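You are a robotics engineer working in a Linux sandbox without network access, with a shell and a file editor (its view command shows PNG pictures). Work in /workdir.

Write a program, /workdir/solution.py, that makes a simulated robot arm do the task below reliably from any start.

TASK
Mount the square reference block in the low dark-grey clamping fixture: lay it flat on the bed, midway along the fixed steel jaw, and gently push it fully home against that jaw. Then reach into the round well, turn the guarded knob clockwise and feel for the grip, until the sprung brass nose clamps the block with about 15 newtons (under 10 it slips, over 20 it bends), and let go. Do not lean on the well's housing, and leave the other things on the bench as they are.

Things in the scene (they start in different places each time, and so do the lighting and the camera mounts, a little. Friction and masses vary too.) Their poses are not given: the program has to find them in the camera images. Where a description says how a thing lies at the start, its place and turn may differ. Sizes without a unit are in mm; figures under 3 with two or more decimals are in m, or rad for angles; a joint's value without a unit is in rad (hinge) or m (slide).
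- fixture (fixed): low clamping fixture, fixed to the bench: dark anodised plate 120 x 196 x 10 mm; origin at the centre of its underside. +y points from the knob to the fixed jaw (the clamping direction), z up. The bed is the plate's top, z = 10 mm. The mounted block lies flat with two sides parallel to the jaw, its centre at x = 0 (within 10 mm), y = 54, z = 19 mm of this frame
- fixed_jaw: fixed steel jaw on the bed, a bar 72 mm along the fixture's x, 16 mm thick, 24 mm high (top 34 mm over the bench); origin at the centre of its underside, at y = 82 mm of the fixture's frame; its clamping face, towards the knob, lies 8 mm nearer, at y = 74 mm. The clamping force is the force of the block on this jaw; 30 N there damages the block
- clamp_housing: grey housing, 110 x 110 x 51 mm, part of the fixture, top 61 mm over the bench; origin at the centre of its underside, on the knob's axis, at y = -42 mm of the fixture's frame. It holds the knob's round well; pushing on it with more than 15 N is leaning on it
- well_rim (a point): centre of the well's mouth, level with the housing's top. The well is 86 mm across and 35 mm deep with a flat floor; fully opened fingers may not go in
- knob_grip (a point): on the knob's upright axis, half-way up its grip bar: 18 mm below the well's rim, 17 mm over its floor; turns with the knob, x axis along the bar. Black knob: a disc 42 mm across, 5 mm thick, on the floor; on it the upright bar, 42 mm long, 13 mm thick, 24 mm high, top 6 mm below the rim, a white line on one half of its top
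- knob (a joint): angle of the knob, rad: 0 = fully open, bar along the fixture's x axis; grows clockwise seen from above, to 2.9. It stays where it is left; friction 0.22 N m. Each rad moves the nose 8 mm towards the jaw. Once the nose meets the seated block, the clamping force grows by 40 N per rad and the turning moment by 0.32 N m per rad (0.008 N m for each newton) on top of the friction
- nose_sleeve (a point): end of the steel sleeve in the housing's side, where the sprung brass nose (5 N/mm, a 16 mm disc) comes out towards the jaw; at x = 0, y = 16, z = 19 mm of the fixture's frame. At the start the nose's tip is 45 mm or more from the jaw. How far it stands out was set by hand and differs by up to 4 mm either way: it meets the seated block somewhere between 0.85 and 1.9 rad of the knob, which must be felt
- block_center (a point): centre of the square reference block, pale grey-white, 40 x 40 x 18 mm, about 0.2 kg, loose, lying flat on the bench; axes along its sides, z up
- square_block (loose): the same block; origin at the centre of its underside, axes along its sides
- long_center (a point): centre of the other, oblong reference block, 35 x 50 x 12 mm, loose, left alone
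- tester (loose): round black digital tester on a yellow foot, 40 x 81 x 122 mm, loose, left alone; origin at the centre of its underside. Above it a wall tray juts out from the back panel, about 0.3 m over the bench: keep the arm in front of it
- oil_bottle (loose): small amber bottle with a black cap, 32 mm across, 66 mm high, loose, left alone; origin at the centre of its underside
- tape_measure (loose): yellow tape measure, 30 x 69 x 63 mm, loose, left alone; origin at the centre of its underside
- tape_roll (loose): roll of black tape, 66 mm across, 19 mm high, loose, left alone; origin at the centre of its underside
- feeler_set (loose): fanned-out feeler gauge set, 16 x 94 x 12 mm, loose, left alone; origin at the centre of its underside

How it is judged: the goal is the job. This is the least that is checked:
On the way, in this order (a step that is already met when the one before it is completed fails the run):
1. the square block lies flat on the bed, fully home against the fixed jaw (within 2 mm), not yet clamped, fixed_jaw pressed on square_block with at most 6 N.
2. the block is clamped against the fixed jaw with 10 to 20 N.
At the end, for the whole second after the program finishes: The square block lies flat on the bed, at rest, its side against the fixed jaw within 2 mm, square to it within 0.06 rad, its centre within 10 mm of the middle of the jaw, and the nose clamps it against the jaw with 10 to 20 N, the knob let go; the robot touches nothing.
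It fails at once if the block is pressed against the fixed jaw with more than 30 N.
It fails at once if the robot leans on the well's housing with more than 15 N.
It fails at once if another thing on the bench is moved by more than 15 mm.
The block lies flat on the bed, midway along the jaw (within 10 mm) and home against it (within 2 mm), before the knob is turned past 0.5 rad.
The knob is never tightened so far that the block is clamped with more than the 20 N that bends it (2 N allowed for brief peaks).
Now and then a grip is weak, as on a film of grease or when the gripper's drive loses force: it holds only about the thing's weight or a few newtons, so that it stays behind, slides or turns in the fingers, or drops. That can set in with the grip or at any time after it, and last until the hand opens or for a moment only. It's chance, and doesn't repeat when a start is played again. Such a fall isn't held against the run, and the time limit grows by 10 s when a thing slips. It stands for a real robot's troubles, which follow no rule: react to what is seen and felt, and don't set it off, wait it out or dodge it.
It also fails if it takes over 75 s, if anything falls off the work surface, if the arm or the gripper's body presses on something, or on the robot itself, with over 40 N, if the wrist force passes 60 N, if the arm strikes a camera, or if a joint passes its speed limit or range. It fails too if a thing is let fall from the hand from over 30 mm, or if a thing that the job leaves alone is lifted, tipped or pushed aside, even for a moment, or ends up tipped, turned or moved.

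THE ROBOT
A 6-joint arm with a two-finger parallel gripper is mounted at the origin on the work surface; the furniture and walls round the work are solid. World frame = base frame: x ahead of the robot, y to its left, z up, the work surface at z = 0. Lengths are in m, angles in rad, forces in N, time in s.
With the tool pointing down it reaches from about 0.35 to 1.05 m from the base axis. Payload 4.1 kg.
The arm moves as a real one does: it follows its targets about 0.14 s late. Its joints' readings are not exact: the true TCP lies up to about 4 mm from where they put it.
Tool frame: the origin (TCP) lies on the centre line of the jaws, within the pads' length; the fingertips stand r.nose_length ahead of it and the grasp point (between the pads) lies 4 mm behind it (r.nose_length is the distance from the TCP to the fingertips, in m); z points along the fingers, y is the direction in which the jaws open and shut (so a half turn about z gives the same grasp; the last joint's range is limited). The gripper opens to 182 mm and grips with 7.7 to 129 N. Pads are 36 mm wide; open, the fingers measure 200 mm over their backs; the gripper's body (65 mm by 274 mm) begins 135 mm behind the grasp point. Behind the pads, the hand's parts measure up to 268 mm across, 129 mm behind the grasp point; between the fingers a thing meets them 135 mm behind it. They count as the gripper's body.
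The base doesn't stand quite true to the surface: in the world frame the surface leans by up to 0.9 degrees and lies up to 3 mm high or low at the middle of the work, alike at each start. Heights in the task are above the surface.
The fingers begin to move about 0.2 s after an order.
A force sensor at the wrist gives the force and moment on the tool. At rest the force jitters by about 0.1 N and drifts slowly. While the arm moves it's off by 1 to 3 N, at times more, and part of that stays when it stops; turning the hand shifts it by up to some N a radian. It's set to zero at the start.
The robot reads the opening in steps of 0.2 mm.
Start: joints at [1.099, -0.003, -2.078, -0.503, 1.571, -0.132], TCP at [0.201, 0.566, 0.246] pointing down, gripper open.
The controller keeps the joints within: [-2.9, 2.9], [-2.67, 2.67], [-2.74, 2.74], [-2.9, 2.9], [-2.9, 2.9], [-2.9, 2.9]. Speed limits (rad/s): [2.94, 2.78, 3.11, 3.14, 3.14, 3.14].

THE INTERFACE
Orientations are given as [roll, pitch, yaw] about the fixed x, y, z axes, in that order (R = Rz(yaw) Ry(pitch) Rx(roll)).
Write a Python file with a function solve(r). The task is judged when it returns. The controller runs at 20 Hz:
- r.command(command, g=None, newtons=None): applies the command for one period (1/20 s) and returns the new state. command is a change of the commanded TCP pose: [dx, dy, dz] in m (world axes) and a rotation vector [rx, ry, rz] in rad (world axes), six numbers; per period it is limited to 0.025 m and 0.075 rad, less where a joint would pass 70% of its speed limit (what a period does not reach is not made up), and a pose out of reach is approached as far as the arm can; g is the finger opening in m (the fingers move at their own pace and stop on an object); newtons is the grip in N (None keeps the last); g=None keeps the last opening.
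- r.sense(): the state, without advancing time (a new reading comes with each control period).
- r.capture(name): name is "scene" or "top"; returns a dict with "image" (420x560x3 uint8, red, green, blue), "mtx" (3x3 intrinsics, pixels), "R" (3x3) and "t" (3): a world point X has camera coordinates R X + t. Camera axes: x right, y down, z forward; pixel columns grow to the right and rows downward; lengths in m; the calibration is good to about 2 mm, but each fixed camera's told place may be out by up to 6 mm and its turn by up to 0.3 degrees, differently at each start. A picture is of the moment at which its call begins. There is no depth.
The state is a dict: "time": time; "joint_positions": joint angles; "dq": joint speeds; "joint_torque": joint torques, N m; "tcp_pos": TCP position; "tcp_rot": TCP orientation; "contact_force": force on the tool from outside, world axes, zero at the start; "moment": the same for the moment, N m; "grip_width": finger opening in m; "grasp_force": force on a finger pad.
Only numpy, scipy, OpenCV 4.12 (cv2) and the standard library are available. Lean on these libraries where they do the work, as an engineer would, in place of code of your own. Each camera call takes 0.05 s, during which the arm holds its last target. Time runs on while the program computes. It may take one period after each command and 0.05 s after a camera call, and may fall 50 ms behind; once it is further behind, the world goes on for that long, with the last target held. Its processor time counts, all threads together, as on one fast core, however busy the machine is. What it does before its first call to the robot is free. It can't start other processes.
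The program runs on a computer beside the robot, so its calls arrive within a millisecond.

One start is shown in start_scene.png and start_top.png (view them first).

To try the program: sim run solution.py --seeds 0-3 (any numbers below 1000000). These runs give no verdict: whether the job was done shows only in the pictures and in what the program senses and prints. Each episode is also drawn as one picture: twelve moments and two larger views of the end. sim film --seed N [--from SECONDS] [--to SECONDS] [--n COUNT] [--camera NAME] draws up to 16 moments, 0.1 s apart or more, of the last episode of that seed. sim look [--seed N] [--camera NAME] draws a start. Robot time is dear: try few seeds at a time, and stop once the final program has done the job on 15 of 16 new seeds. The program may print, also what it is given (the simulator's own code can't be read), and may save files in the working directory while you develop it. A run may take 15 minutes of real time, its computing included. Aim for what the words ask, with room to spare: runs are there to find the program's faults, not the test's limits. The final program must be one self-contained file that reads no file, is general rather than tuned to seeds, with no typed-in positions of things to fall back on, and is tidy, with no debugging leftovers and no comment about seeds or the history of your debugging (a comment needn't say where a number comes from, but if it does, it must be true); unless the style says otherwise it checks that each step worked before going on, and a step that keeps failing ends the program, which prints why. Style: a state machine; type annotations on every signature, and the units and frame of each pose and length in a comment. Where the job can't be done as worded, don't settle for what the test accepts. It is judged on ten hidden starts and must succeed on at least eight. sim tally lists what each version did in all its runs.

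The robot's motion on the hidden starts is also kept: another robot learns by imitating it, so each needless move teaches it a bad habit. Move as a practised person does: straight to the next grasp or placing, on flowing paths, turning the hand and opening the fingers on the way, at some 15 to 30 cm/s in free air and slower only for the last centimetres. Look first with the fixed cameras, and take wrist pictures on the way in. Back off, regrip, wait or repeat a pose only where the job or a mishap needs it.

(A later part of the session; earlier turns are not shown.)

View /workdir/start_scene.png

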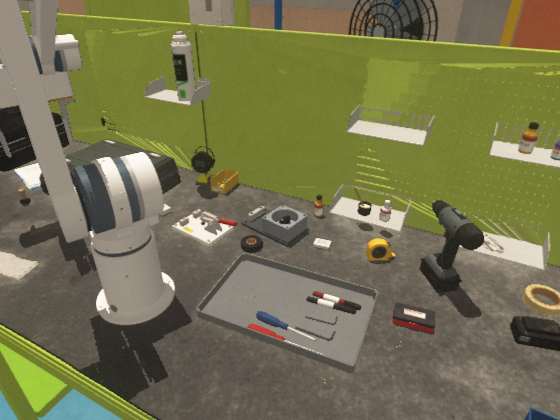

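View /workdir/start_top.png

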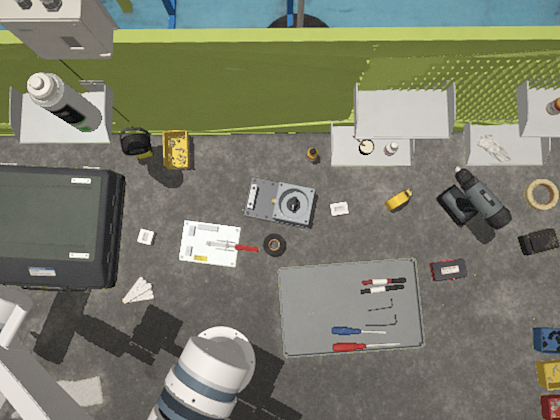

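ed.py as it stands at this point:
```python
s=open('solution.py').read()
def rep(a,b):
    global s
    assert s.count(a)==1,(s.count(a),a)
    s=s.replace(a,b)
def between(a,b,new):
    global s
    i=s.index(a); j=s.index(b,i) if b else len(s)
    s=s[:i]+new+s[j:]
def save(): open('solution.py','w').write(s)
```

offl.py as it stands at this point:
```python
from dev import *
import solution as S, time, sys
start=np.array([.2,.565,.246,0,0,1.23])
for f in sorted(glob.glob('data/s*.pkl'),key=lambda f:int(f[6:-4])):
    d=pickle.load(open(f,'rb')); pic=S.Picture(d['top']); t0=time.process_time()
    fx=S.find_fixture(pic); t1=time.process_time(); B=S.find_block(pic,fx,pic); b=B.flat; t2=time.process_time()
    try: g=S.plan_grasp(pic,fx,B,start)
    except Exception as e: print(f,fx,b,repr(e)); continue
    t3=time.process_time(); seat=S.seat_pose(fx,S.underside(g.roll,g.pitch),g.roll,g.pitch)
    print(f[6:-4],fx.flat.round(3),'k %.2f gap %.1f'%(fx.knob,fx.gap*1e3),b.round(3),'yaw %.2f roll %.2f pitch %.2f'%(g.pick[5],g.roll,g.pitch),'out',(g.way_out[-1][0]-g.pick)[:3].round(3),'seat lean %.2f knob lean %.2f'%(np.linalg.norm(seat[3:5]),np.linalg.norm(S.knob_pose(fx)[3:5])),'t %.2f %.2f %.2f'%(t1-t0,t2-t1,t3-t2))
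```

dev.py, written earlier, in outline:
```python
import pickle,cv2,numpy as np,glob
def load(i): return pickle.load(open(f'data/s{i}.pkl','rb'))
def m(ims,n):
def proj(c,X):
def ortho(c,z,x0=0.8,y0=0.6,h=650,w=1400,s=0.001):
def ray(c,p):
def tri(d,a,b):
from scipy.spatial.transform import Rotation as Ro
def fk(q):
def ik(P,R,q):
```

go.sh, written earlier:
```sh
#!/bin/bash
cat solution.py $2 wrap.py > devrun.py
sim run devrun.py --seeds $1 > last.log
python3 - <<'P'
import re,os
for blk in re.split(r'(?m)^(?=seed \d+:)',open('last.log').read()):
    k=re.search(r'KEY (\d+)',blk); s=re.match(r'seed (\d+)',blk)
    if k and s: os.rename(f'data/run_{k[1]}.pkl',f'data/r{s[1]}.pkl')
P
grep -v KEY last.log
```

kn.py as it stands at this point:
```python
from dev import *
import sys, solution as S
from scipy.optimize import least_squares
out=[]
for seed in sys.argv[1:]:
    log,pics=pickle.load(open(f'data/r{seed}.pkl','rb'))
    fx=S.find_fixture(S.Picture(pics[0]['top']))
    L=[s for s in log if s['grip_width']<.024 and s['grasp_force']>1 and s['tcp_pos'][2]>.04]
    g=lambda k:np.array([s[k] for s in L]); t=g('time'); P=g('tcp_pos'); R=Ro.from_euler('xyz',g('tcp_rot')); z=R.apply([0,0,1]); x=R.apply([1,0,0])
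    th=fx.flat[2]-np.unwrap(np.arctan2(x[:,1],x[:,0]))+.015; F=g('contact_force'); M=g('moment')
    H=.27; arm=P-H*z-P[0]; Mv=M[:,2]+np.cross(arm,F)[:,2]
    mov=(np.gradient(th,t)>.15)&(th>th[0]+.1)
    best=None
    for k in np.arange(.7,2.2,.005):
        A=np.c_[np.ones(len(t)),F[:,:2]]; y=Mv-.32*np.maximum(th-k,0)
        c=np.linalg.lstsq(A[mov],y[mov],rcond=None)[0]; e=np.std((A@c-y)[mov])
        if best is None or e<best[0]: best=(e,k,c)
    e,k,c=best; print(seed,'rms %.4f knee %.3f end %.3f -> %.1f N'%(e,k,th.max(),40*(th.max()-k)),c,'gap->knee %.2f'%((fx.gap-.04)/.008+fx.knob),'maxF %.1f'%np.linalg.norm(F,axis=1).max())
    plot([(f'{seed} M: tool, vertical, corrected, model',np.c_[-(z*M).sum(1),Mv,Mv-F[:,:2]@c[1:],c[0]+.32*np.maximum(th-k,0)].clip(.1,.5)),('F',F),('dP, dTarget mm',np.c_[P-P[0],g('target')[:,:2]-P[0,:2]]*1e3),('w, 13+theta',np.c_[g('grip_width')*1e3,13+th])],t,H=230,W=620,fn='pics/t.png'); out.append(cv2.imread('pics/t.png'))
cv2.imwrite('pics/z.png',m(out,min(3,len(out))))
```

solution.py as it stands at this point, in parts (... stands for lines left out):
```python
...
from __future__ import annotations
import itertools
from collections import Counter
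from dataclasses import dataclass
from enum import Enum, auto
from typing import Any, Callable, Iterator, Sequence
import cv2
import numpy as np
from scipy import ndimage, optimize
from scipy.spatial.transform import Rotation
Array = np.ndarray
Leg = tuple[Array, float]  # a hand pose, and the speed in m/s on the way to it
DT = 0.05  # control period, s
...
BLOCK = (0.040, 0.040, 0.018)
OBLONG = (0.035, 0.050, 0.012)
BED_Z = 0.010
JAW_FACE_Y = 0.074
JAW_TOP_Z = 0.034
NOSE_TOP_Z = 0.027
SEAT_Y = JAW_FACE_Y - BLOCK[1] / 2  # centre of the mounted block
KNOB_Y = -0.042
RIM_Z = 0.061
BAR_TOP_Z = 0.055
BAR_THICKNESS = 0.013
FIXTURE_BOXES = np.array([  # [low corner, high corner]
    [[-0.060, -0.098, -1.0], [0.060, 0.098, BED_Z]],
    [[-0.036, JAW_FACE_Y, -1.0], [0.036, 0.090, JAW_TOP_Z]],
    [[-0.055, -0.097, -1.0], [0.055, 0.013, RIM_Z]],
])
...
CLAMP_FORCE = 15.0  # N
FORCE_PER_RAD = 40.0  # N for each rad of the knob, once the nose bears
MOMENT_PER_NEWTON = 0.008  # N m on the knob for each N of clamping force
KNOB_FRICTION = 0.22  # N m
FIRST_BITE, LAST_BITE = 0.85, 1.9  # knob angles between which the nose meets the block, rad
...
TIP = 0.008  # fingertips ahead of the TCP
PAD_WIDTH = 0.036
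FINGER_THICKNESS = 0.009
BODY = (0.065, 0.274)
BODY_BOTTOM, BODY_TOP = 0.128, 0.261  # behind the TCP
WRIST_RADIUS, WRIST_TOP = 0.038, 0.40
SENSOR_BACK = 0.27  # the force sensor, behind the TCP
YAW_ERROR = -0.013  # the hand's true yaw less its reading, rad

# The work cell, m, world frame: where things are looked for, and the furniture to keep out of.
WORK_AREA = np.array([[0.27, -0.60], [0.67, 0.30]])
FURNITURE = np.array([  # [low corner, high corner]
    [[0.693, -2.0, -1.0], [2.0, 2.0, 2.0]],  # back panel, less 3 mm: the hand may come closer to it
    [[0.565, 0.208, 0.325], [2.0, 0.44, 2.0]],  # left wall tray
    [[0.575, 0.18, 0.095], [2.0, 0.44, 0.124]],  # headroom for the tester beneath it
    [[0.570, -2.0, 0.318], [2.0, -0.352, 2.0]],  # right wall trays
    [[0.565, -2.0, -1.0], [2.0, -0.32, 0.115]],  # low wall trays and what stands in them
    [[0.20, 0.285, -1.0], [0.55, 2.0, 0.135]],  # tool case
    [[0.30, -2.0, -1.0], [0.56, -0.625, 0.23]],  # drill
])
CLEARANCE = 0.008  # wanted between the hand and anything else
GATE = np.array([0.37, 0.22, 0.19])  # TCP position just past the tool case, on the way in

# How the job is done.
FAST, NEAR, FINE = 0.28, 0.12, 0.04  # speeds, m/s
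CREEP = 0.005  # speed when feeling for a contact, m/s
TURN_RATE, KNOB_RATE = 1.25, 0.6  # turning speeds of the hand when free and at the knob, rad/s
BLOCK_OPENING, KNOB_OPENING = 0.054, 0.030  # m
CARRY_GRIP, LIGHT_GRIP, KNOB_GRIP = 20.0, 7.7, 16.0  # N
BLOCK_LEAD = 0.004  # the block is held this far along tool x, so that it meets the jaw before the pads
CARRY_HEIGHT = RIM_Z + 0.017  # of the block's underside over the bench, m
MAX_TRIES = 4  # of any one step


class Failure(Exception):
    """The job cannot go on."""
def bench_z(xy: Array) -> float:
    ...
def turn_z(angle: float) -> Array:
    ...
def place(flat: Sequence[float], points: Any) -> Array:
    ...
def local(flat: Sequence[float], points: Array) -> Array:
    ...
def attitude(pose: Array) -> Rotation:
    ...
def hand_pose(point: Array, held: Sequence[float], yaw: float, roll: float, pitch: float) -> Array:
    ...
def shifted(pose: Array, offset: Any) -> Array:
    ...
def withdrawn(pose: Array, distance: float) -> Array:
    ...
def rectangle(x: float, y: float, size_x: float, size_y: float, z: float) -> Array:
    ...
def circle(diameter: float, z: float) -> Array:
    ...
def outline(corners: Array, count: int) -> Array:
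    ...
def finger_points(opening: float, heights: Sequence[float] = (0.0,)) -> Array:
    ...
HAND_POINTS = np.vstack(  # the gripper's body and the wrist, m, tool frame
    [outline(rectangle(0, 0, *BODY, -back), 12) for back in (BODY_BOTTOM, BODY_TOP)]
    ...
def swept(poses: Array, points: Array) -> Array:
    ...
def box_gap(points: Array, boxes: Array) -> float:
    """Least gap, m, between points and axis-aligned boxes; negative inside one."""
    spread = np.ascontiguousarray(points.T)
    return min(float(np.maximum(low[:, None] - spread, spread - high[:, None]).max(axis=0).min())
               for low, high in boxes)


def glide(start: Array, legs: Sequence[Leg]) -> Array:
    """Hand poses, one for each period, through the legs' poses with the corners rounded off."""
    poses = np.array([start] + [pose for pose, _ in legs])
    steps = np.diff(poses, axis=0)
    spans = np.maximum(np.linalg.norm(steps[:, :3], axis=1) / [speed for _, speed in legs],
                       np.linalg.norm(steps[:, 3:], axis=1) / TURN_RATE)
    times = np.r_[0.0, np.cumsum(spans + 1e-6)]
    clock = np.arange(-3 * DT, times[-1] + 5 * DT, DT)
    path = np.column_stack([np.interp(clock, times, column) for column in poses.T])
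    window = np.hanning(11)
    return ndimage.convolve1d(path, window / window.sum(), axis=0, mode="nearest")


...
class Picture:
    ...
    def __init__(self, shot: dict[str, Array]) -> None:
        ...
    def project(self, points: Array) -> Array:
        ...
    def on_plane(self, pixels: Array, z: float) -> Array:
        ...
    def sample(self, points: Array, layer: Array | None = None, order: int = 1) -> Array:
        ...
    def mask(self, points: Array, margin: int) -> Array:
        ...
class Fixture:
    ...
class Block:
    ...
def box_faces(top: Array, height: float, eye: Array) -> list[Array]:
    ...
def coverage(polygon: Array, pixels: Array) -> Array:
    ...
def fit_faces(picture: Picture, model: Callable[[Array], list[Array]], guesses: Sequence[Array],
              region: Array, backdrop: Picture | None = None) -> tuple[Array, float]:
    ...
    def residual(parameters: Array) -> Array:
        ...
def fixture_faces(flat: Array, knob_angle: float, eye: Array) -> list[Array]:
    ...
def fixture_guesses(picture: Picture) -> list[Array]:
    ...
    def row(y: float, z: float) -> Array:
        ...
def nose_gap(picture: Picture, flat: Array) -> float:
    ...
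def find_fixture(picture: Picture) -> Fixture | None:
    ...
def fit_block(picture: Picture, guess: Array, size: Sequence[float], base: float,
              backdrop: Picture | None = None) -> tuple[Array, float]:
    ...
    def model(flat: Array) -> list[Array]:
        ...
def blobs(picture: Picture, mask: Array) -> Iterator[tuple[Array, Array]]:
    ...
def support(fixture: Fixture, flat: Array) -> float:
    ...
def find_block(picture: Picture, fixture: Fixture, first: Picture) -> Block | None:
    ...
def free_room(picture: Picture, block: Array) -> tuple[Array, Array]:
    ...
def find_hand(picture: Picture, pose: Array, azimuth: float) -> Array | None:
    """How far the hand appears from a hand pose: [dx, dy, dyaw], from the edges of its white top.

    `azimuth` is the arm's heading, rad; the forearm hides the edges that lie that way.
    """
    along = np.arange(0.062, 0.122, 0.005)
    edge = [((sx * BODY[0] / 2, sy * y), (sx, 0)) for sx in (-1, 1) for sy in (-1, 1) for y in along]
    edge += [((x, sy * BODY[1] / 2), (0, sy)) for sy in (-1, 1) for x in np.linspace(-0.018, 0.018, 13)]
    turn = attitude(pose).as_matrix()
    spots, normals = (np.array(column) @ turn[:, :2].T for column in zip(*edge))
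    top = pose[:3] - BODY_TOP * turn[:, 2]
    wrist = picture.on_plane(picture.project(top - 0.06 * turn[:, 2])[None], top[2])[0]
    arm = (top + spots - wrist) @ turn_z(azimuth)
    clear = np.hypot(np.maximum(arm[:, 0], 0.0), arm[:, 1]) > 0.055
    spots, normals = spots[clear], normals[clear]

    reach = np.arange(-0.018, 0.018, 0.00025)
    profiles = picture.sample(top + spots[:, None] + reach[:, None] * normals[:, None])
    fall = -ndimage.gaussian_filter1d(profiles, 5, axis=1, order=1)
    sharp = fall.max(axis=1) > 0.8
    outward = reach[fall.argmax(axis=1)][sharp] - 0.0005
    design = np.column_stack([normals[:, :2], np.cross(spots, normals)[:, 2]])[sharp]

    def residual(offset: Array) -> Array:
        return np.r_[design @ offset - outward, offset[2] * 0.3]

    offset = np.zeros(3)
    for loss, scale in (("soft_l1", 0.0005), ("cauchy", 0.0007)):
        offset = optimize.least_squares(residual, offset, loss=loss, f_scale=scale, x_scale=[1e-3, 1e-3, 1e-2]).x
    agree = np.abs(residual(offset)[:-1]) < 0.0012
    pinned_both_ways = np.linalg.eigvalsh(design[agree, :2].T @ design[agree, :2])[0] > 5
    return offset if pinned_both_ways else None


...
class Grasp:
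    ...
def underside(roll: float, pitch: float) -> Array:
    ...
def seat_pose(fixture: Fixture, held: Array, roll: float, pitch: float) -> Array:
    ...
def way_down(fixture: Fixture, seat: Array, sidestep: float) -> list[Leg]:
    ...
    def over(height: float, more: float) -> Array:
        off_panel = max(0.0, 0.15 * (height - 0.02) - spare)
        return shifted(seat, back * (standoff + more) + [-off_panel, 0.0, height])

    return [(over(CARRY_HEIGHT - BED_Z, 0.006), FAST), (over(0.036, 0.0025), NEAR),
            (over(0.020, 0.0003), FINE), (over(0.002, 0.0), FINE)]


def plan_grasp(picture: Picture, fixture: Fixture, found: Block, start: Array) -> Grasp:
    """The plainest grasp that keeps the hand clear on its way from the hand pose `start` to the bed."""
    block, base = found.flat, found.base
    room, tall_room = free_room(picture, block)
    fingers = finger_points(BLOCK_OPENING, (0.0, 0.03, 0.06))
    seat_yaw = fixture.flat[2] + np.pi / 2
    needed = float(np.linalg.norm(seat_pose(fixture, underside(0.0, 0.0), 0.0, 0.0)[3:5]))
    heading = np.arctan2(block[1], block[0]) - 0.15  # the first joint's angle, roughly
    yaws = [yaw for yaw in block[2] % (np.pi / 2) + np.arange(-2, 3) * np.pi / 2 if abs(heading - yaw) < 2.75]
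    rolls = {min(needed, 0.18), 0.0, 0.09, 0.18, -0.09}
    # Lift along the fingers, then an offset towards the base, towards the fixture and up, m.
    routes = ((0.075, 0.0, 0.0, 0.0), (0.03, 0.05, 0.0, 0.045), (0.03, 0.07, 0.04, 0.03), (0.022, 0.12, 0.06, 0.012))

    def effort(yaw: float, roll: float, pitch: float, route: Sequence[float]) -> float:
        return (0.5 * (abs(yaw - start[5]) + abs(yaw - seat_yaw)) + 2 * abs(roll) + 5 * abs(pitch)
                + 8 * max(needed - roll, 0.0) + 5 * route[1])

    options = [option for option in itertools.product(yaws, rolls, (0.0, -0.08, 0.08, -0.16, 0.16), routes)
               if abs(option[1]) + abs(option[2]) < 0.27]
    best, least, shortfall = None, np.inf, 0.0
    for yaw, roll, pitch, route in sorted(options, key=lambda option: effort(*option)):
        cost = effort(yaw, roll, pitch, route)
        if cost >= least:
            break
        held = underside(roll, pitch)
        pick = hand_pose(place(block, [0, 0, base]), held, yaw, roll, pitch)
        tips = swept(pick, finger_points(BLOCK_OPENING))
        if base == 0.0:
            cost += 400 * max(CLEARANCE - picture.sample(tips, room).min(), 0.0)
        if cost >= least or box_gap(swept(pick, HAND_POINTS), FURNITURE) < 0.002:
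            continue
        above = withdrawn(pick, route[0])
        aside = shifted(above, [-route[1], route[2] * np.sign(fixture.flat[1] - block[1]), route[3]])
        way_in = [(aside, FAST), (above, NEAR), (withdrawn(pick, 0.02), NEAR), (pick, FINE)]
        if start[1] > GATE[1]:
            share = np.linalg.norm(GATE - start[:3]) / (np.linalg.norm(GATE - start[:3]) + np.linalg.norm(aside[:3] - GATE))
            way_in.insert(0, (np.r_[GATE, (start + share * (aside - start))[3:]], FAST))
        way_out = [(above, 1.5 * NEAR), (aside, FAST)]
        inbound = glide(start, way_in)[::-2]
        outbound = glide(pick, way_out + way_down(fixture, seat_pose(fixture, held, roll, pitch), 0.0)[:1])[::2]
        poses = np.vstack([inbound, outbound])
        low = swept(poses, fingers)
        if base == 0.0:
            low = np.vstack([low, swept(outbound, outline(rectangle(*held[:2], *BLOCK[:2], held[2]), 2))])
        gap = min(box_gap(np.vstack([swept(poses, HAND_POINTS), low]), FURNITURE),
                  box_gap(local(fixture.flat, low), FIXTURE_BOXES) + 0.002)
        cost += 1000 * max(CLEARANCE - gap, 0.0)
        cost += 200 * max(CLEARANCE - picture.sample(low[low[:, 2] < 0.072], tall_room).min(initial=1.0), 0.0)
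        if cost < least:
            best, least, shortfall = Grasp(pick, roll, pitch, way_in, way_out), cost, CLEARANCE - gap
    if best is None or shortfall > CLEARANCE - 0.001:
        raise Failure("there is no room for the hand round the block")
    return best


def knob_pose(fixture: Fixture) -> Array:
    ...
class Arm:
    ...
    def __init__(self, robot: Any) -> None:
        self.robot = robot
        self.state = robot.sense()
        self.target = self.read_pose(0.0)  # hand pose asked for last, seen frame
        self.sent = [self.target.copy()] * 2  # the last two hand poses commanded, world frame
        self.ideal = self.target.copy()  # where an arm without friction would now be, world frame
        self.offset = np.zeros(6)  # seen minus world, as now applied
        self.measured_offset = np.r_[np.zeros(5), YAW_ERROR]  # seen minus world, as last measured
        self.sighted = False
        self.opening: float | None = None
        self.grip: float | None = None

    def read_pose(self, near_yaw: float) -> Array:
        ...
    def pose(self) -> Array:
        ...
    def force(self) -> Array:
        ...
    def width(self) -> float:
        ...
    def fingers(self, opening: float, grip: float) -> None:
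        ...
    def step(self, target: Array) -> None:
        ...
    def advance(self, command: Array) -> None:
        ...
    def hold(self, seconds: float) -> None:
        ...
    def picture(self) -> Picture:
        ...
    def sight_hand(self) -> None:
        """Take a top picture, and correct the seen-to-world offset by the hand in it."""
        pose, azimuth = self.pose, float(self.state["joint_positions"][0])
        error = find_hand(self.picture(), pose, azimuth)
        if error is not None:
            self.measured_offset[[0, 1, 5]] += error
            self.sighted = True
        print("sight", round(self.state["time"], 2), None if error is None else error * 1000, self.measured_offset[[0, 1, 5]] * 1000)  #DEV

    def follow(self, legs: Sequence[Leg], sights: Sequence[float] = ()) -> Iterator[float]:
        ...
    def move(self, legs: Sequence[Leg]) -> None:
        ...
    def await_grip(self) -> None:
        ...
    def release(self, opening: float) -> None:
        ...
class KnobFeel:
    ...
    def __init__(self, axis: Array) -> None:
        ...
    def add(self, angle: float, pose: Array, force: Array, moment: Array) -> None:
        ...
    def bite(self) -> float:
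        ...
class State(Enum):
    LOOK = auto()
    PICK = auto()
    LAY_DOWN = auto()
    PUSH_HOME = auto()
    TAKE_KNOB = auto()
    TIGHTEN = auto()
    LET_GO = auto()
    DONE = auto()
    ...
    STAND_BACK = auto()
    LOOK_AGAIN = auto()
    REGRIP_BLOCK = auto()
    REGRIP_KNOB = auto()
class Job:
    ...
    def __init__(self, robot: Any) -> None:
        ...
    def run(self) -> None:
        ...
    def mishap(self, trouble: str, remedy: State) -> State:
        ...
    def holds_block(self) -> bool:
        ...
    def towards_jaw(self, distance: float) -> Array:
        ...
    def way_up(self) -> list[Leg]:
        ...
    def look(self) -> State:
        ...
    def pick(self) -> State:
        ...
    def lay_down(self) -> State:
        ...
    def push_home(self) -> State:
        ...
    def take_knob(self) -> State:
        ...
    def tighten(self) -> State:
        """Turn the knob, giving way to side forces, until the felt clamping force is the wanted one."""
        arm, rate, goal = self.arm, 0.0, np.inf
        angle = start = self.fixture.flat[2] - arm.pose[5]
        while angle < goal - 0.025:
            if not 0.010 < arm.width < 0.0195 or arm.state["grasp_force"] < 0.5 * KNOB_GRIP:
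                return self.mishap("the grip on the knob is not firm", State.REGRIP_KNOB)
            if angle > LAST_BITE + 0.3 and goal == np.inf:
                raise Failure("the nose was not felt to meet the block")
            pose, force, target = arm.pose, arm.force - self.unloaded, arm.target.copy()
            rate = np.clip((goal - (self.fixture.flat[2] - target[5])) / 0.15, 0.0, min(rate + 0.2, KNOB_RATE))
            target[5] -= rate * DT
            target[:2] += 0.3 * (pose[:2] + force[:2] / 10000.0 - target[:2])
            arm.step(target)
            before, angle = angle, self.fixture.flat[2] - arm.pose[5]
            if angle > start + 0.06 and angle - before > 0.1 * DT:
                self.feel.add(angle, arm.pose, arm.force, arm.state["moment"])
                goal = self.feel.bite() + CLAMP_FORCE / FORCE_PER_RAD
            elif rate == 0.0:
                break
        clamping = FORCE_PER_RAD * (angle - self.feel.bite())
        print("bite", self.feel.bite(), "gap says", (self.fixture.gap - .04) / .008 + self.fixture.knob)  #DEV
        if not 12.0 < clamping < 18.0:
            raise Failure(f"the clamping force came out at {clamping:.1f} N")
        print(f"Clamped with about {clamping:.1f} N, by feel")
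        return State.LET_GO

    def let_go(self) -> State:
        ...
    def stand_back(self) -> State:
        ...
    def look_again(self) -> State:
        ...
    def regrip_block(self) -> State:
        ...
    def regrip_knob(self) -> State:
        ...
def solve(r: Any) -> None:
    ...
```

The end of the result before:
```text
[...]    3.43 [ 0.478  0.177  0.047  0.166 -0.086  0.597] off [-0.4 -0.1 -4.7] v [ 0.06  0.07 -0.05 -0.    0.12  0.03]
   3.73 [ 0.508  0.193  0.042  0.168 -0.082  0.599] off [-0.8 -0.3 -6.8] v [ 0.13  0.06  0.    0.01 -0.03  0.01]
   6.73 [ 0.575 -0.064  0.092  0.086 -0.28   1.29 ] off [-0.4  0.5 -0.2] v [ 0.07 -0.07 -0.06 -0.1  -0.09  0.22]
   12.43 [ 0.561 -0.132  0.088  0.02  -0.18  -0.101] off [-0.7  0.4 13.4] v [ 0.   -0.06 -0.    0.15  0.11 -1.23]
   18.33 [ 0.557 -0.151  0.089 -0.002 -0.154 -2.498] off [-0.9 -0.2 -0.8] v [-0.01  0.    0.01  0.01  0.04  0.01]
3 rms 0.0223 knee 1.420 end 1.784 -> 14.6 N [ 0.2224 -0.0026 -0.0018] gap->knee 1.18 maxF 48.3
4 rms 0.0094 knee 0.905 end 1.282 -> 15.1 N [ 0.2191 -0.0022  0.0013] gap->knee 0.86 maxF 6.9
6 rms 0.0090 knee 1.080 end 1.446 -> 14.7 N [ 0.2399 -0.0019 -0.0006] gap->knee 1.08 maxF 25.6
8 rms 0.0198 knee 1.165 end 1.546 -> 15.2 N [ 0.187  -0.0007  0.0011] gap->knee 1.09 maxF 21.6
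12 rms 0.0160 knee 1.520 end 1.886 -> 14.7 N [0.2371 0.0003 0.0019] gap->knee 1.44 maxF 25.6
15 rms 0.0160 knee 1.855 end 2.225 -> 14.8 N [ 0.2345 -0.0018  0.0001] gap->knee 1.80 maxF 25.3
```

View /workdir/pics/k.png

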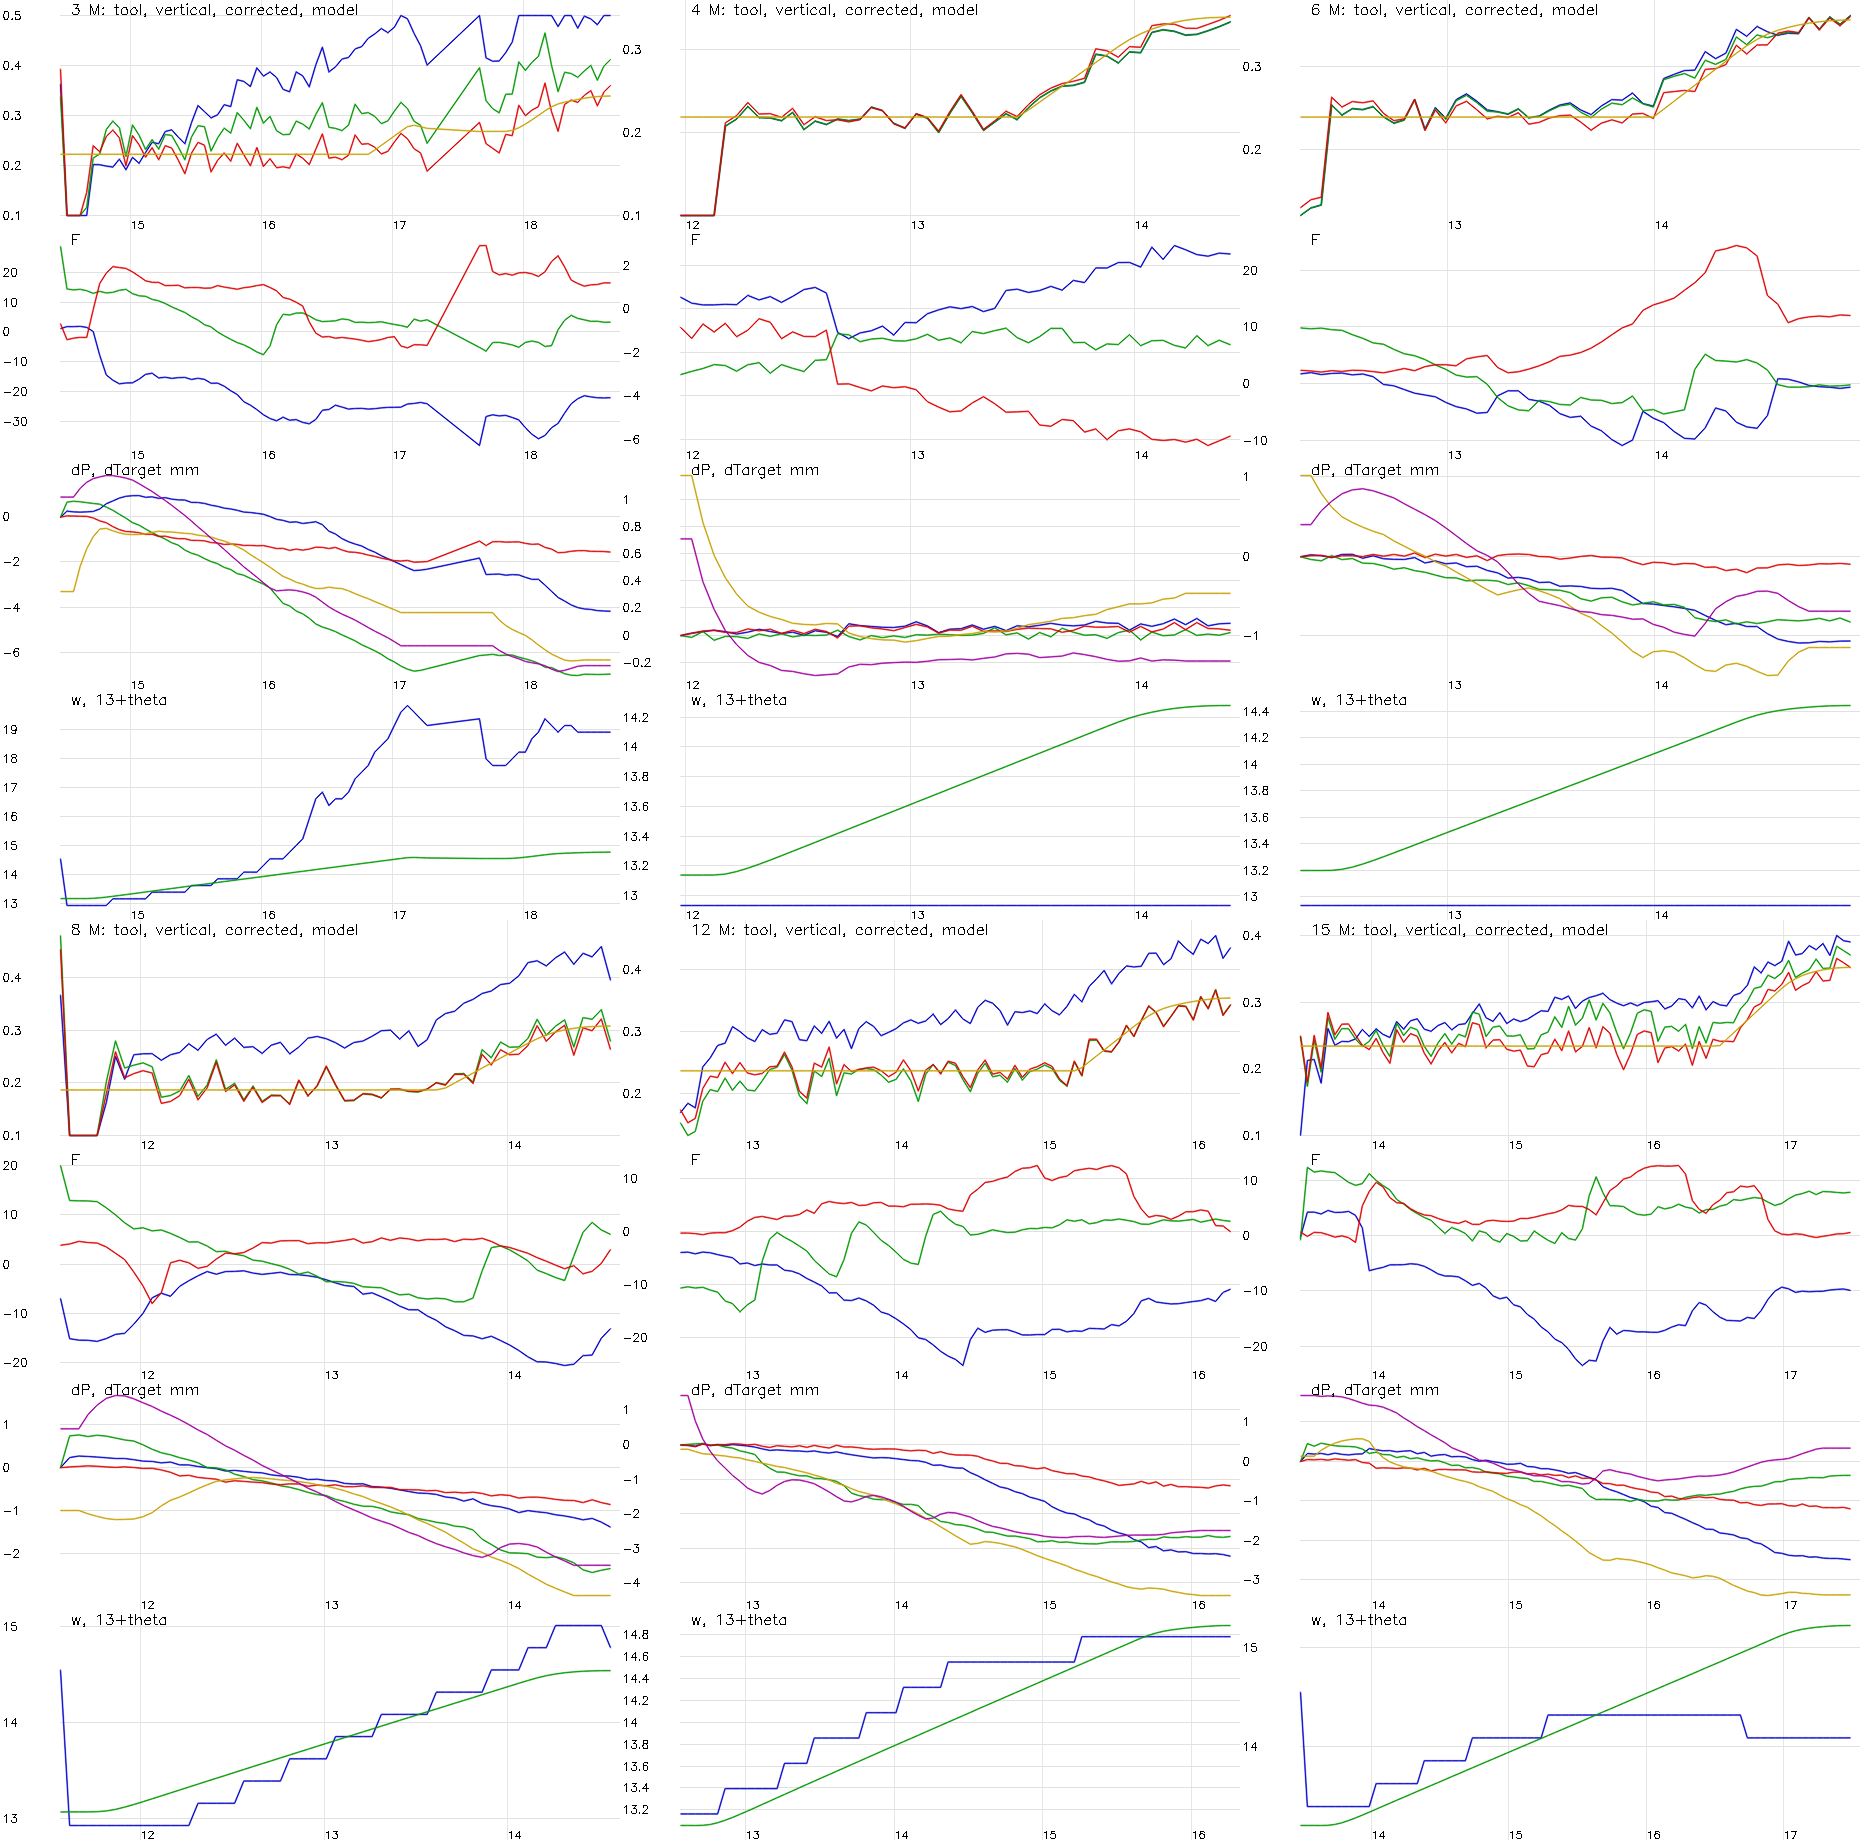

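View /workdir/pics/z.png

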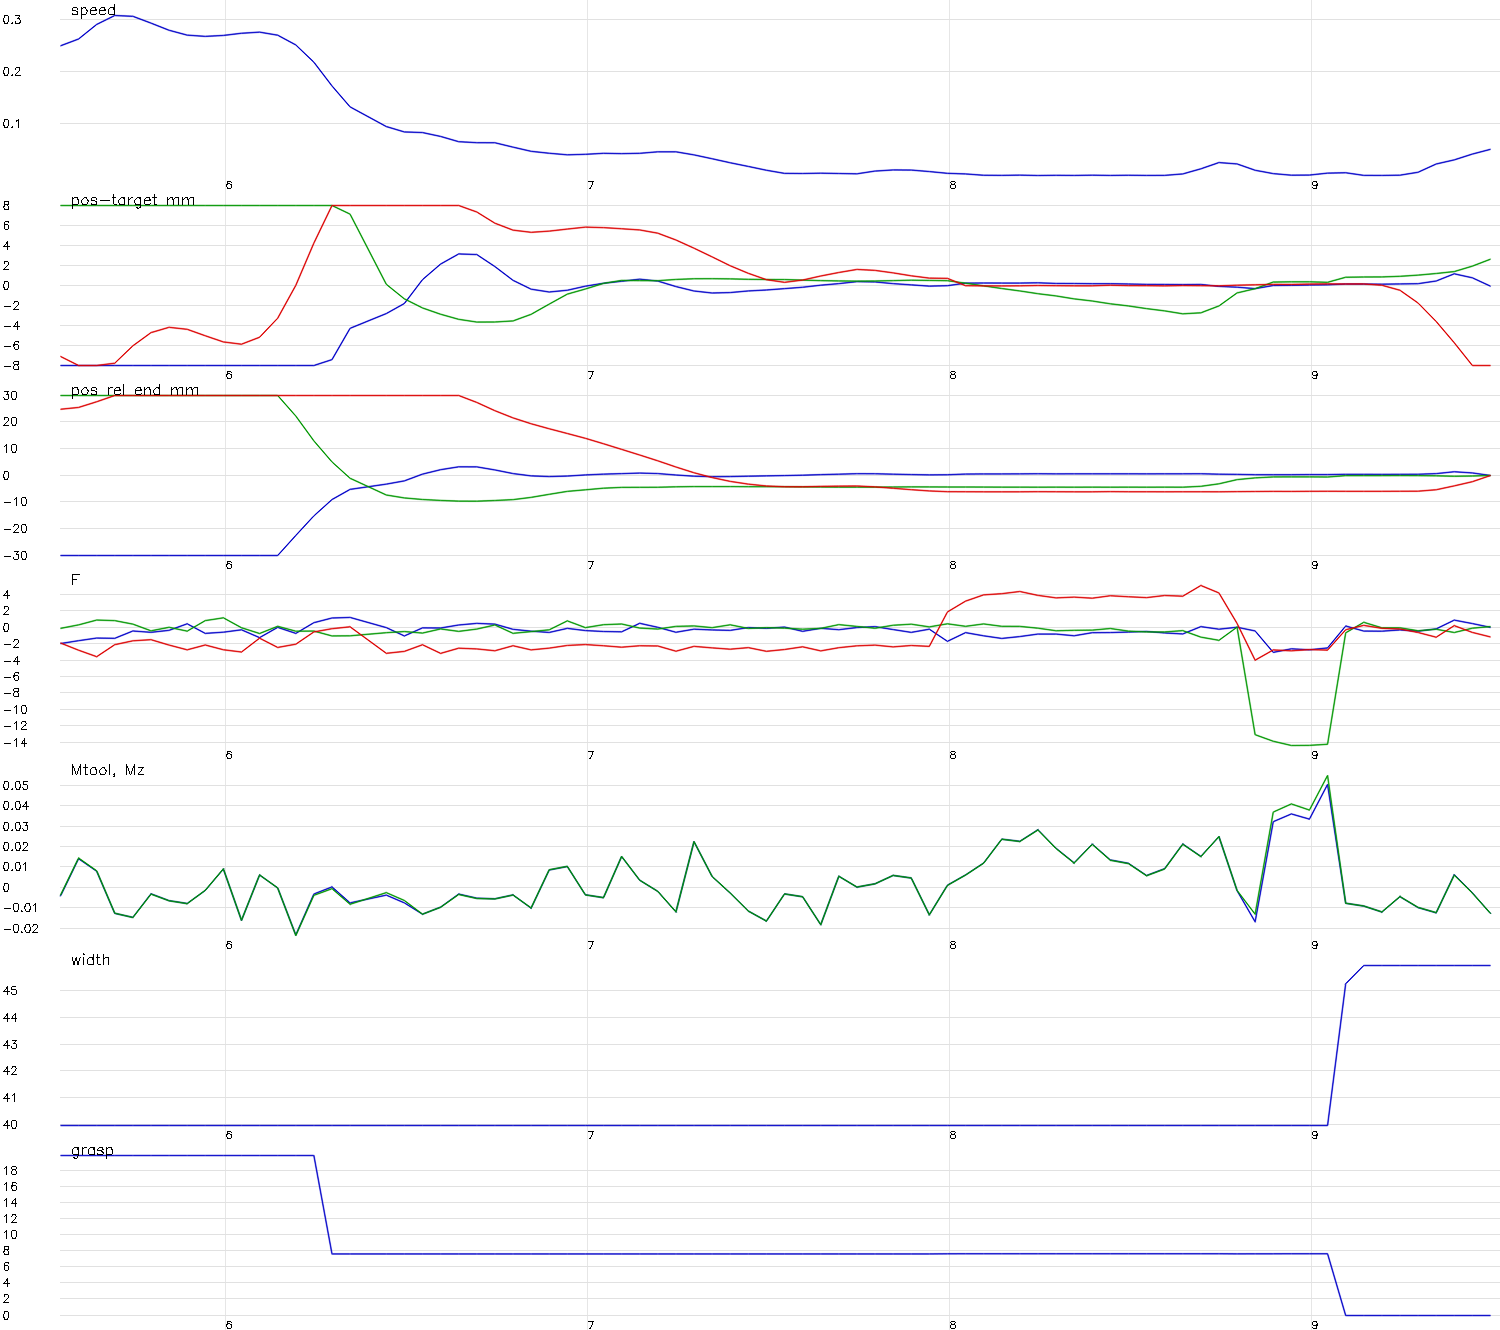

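```bash
cd /workdir; export OMP_NUM_THREADS=1 OPENBLAS_NUM_THREADS=1; python3 - <<'E'
from ed import *
rep("YAW_ERROR = -0.013  # the hand's true yaw less its reading, rad\n","READING_ERROR = np.array([0.0, 0.0, 0.0, 0.0, -0.005, -0.015])  # true hand pose less its reading, rad\n")
rep("np.r_[np.zeros(5), YAW_ERROR]","READING_ERROR.copy()")
rep("self.measured_offset[[0, 1, 5]] += error","self.measured_offset[:2] += error")
rep('''"""How far the hand appears from a hand pose: [dx, dy, dyaw], from the edges of its white top.''','''"""How far the hand appears from a hand pose, [dx, dy] in m, going by the edges of its white top.''')
between("    reach = np.arange(-0.018","# -----",'''    design = np.column_stack([normals[:, :2], np.cross(spots, normals)[:, 2]])  # edge shifts for [dx, dy, dyaw]
    reach = np.arange(-0.018, 0.018, 0.00025)
    profiles = picture.sample(top + spots[:, None] + reach[:, None] * normals[:, None])
    fall = np.clip(-ndimage.gaussian_filter1d(profiles, 5, axis=1, order=1), 0.0, None)

    shifts = np.mgrid[-0.015:0.015:0.001, -0.015:0.015:0.001].reshape(2, -1).T
    columns = np.clip(np.searchsorted(reach, shifts @ design[:, :2].T), 0, len(reach) - 1)
    rough = shifts[np.argmax(np.sqrt(fall)[np.arange(len(spots)), columns].sum(axis=1))]

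    fall *= np.abs(reach - (design[:, :2] @ rough)[:, None]) < 0.004
    sharp = fall.max(axis=1) > 0.6
    design, outward = design[sharp], reach[fall.argmax(axis=1)][sharp] - 0.0005

    def residual(offset: Array) -> Array:
        return np.r_[design @ offset - outward, 0.3 * offset[2]]

    fit = optimize.least_squares(residual, np.r_[rough, 0.0], loss="soft_l1", f_scale=0.0004,
                                 x_scale=[1e-3, 1e-3, 1e-2])
    agreed = design[np.abs(fit.fun[:-1]) < 0.0015, :2]
    return fit.x[:2] if np.linalg.eigvalsh(agreed.T @ agreed)[0] > 5 else None  # pinned both ways?


''')
rep('''def glide(''','''def elbow_room(poses: Array) -> float:
    """By how much, m, the hand poses keep the fourth joint farther out than the folded elbow allows."""
    up = attitude(poses).apply([0.0, 0.0, -1.0])
    wrist = poses[:, :3] + WRIST_BACK * up
    radius = np.linalg.norm(wrist[:, :2], axis=1)
    slope = np.arctan2(-np.sum(up[:, :2] * wrist[:, :2], axis=1) / radius, up[:, 2])
    span = np.hypot(np.sqrt(radius ** 2 - ARM_SIDE ** 2) - WRIST_LINK * np.cos(slope),
                    wrist[:, 2] - WRIST_LINK * np.sin(slope) - SHOULDER_Z)
    return float(span.min() - FOLDED_SPAN)


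def glide(''')
rep('''# The work cell''','''# The arm, m: TCP to wrist, wrist to fourth joint, the arm's plane beside the base axis, the shoulder's
# height, and the least distance from shoulder to fourth joint.
WRIST_BACK, WRIST_LINK, ARM_SIDE, SHOULDER_Z, FOLDED_SPAN = 0.3075, 0.2227, 0.0787, 0.3116, 0.176

# The work cell''')
rep("GATE = np.array([0.37, 0.22, 0.19])  # TCP position just past the tool case, on the way in","GATES = np.array([[0.38, 0.22, 0.19], [0.46, -0.10, 0.16]])  # TCP positions on the way in: past the tool\n# case, and round the base")
between("        way_in = [(aside, FAST)","        way_out = [",'''        way_in = transit(start, aside) + [(above, NEAR), (withdrawn(pick, 0.02), NEAR), (pick, FINE)]
''')
rep('''def plan_grasp(''','''def transit(start: Array, end: Array) -> list[Leg]:
    """Legs between two hand poses by way of the gates that lie between, turning evenly on the way."""
    gates = [gate for gate, lead in zip(GATES, (-np.inf, 0.15)) if start[1] > gate[1] > end[1] + lead]
    points = np.array([start[:3], *gates, end[:3]])
    covered = np.cumsum(np.linalg.norm(np.diff(points, axis=0), axis=1))
    return [(np.r_[point, (start + share * (end - start))[3:]], FAST)
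            for point, share in zip(points[1:], covered / covered[-1])]


def plan_grasp(''')
rep("FIXTURE_BOXES) + 0.002)\n","FIXTURE_BOXES) + 0.002, elbow_room(poses))\n")
rep("KNOB_GRIP = 20.0, 7.7, 16.0","KNOB_GRIP = 20.0, 7.7, 13.0")
rep("target[:2] += 0.3 * (pose[:2] + force[:2] / 10000.0 - target[:2])","target[:3] += 0.3 * (pose[:3] + force * KNOB_YIELD - target[:3])")
rep("BLOCK_LEAD =","KNOB_YIELD = 0.00014  # how far the hand gives way to a force at the knob, m/N\nBLOCK_LEAD =")
rep("self.measured_offset[[0, 1, 5]] * 1000","self.measured_offset[:2] * 1000")
rep("goal - 0.025","goal - 0.015")
save()
E
python3 offl.py; python3 - <<'E'
from dev import *
import solution as S,time
for seed in (3,4,6,8,12,15):
    log,pics=pickle.load(open(f'data/r{seed}.pkl','rb')); o=[]
    for p in pics[1:-1]:
        class R:
            def sense(s): return p['s']
        a=S.Arm(R()); a.target[5]=0; pose=a.pose; t=time.time(); e=S.find_hand(S.Picture(p['top']),pose,p['s']['joint_positions'][0]); t=time.time()-t
        o.append(None if e is None else (e*1000).round(1))
    q3=p['s']['joint_positions'][2]
    print(seed,*o,round(t,3),S.elbow_room(a.read_pose(0)[None])+.176,np.sqrt(.4483**2+.4265**2+2*.4483*.4265*np.cos(q3)))
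E
cat > t1.py <<'E'
_ph=Job.push_home
def ph(self):
    a=self.arm; w=a.width
    for e in (3,2,1.5,1,.7,.4,.2,0):
        a.fingers(w-e/1000,7.7); a.hold(.5); print(e,a.state['grasp_force'],a.width,a.force)
    a.fingers(0,7.7); a.hold(.5)
    return _ph(self)
Job.push_home=ph
E
./go.sh 6 t1.py
```

```text
0 [ 0.511 -0.121 -0.294] k 0.04 gap 48.7 [ 0.486 -0.296  1.186] yaw 1.19 roll 0.18 pitch 0.00 out [-0.012  0.005  0.074] seat lean 0.18 knob lean 0.00 t 0.56 0.21 0.22
1 [ 0.546 -0.121  0.267] k 0.16 gap 51.7 [ 0.391 -0.374  1.271] yaw 1.27 roll 0.09 pitch 0.00 out [-0.006  0.002  0.075] seat lean 0.09 knob lean 0.10 t 0.59 0.17 0.10
2 [ 0.543 -0.091 -0.243] k 0.15 gap 50.3 [ 0.444 -0.245  2.925] yaw 1.35 roll 0.08 pitch 0.00 out [-0.006  0.001  0.075] seat lean 0.08 knob lean 0.00 t 0.34 0.23 0.10
3 [ 0.569 -0.05   0.057] k 0.17 gap 48.1 [ 0.521 -0.492  2.407] yaw 0.84 roll 0.09 pitch 0.08 out [-0.123  0.06   0.034] seat lean 0.16 knob lean 0.20 t 0.47 0.21 1.73
4 [ 0.545 -0.088 -0.255] k 0.15 gap 45.8 [ 0.503 -0.239  0.853] yaw 0.85 roll 0.09 pitch 0.00 out [-0.005  0.004  0.075] seat lean 0.09 knob lean 0.00 t 0.63 0.22 0.17
5 [ 0.544 -0.125 -0.13 ] k 0.18 gap 46.0 [0.517 0.035 2.354] yaw 0.78 roll 0.05 pitch 0.00 out [-0.003  0.003  0.075] seat lean 0.05 knob lean 0.00 t 0.53 0.20 0.17
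6 [ 0.533 -0.09  -0.073] k 0.20 gap 47.1 [0.503 0.226 1.732] yaw 1.73 roll 0.00 pitch 0.00 out [-0.12  -0.06   0.034] seat lean 0.00 knob lean 0.00 t 0.61 0.24 0.28
7 [ 0.553 -0.102 -0.161] k 0.10 gap 50.4 [ 0.378 -0.325  0.6  ] yaw 0.60 roll 0.12 pitch 0.00 out [-0.005  0.007  0.074] seat lean 0.12 knob lean 0.02 t 0.50 0.24 0.17
8 [ 0.563 -0.1    0.176] k 0.08 gap 48.1 [0.474 0.182 2.754] yaw 1.18 roll 0.07 pitch 0.00 out [-0.005  0.002  0.075] seat lean 0.07 knob lean 0.19 t 0.45 0.14 0.11
9 [ 0.505 -0.143  0.164] k 0.21 gap 46.1 [0.47  0.204 0.418] yaw 0.42 roll 0.00 pitch 0.00 out [0.    0.    0.075] seat lean 0.00 knob lean 0.00 t 0.36 0.16 0.14
10 [ 0.526 -0.175 -0.212] k 0.13 gap 47.3 [ 0.396 -0.207  0.656] yaw 0.66 roll 0.00 pitch 0.00 out [0.    0.    0.075] seat lean 0.00 knob lean 0.00 t 0.38 0.18 0.14
11 [ 0.484 -0.069 -0.277] k 0.05 gap 52.9 [0.392 0.189 1.105] yaw 2.68 roll 0.00 pitch 0.00 out [0.    0.    0.075] seat lean 0.00 knob lean 0.00 t 0.67 0.19 0.21
12 [ 0.577 -0.033 -0.195] k 0.06 gap 51.0 [ 0.502 -0.217  0.826] yaw 0.83 roll 0.18 pitch 0.00 out [-0.01   0.009  0.074] seat lean 0.27 knob lean 0.18 t 0.59 0.23 0.18
13 [ 0.502 -0.033 -0.144] k 0.10 gap 47.6 [ 0.533 -0.204  1.452] yaw 1.45 roll 0.00 pitch 0.00 out [0.    0.    0.075] seat lean 0.00 knob lean 0.00 t 0.52 0.21 0.16
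14 [ 0.477 -0.207  0.225] k 0.10 gap 50.5 [0.529 0.056 2.566] yaw 1.00 roll 0.00 pitch 0.00 out [0.    0.    0.075] seat lean 0.00 knob lean 0.00 t 0.35 0.16 0.11
15 [ 0.576 -0.109 -0.268] k 0.18 gap 52.9 [0.55  0.218 0.596] yaw 0.60 roll -0.09 pitch 0.16 out [-0.122 -0.064  0.034] seat lean 0.30 knob lean 0.15 t 0.34 0.26 1.19
3 [ 0.5 -6.6] [ 0.5 -6.7] [ 1.8 -6.8] [ 1.9 -6.7] [ 1.7 -6.8] 0.011 0.2863028483847735 0.2861361551477464
4 [-6.4 -1. ] [-7.   0.1] [-5.8 -3.3] [-5.3 -2.6] [-6.4 -2.2] 0.014 0.33677237684260025 0.33674598783182497
6 [ 1.5 -4.6] [ 0.9 -4.9] [ 0.2 -4.3] [ 0.3 -4. ] [ 0.3 -3.9] 0.013 0.3274555271191314 0.3274237225723085
8 [ 2.7 -5.2] [ 2.6 -5.5] [ 0.3 -5.5] [ 0.8 -5. ] [ 0.5 -5.3] 0.014 0.29914272420391713 0.29899264271973897
12 [-0.4 -0.2] [-0.6 -0.1] [ 1.8 -1.4] [ 1.1 -0.4] [ 0.1 -0.5] 0.014 0.28649137909922245 0.28640282802380834
15 [ 0.9 -0.1] [ 0.5 -0.2] [1.  0.7] [0.6 0.4] [ 0.3 -0.1] 0.013 0.3095243713402172 0.30951847158450874
seed 6: ran (21.83 s, 0.23 s of it while the program computed)
  peaks (forces smoothed over 0.04 s; joint_speed as a share of its limit): {'wrist_N': 19.55, 'joint_speed': 0.38}
  printed:
    LOOK 0.0
    Fixture(flat=array([ 0.5334, -0.0896, -0.0733]), knob=0.19630501598071637, gap=0.04710508038318493) Block(flat=array([0.5033, 0.2259, 1.7322]), base=0.0) 1.7322421907220678 0.0 0.0
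    PICK 0.05
    sight 3.08 [ 1.4663 -4.5888] [ 1.4663 -4.5888]
    sight 3.38 [-0.5957 -0.3303] [ 0.8706 -4.9191]
    pick err [ 1.1386  0.1139  0.8668 -0.1654 -1.6988 -0.0262] 0.039963
    LAY_DOWN 4.43
    sight 6.38 [-0.5264  0.5522] [ 0.3442 -4.3669]
    bed at [-0.2436 -3.069   0.4693 -0.1692  0.4307  1.0236] [-1.3316 -0.3241  1.3002] 0.039963
    PUSH_HOME 7.98
    3 7.704301178455353 0.039963 [-0.2754 -0.8055  3.286 ]
    2 7.694805264472961 0.039963 [-0.4271  0.1123 -2.2239]
    1.5 7.699978351593018 0.039963 [0.2544 0.0541 0.0511]
    1 7.701040953397751 0.039963 [ 0.0608 -0.2055  0.0469]
    0.7 7.701019048690796 0.039963 [-0.3255 -0.3702  0.6076]
    0.4 7.71783359348774 0.039963 [-2.2716  0.2085 14.911 ]
    0.2 7.716341391205788 0.039963 [-1.9866 -0.0447 14.8356]
    0 1.5734351612627506 0.039963 [-0.254   0.0169  3.0679]
    jaw at 0.4930330987753492 [-0.2278 -3.8397 -2.6536] 0.039963
    TAKE_KNOB 13.78
    sight 15.88 [-0.0516  0.3058] [ 0.2926 -4.0611]
    knob [ 0.5303 -0.1315  0.0483  0.      0.     -0.2696] [-0.834  -0.0868  0.0399 -0.4679  0.3502 -1.2598] [1.3518 4.1226 0.6706] 0.012936
    TIGHTEN 16.98
    bite 1.0600000000000003 gap says 1.0844400638788323
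    Clamped with about 14.6 N, by feel
    LET_GO 19.38
seed 6 drawn, picture: /workdir/pics/film_35_6.png
1 run
```

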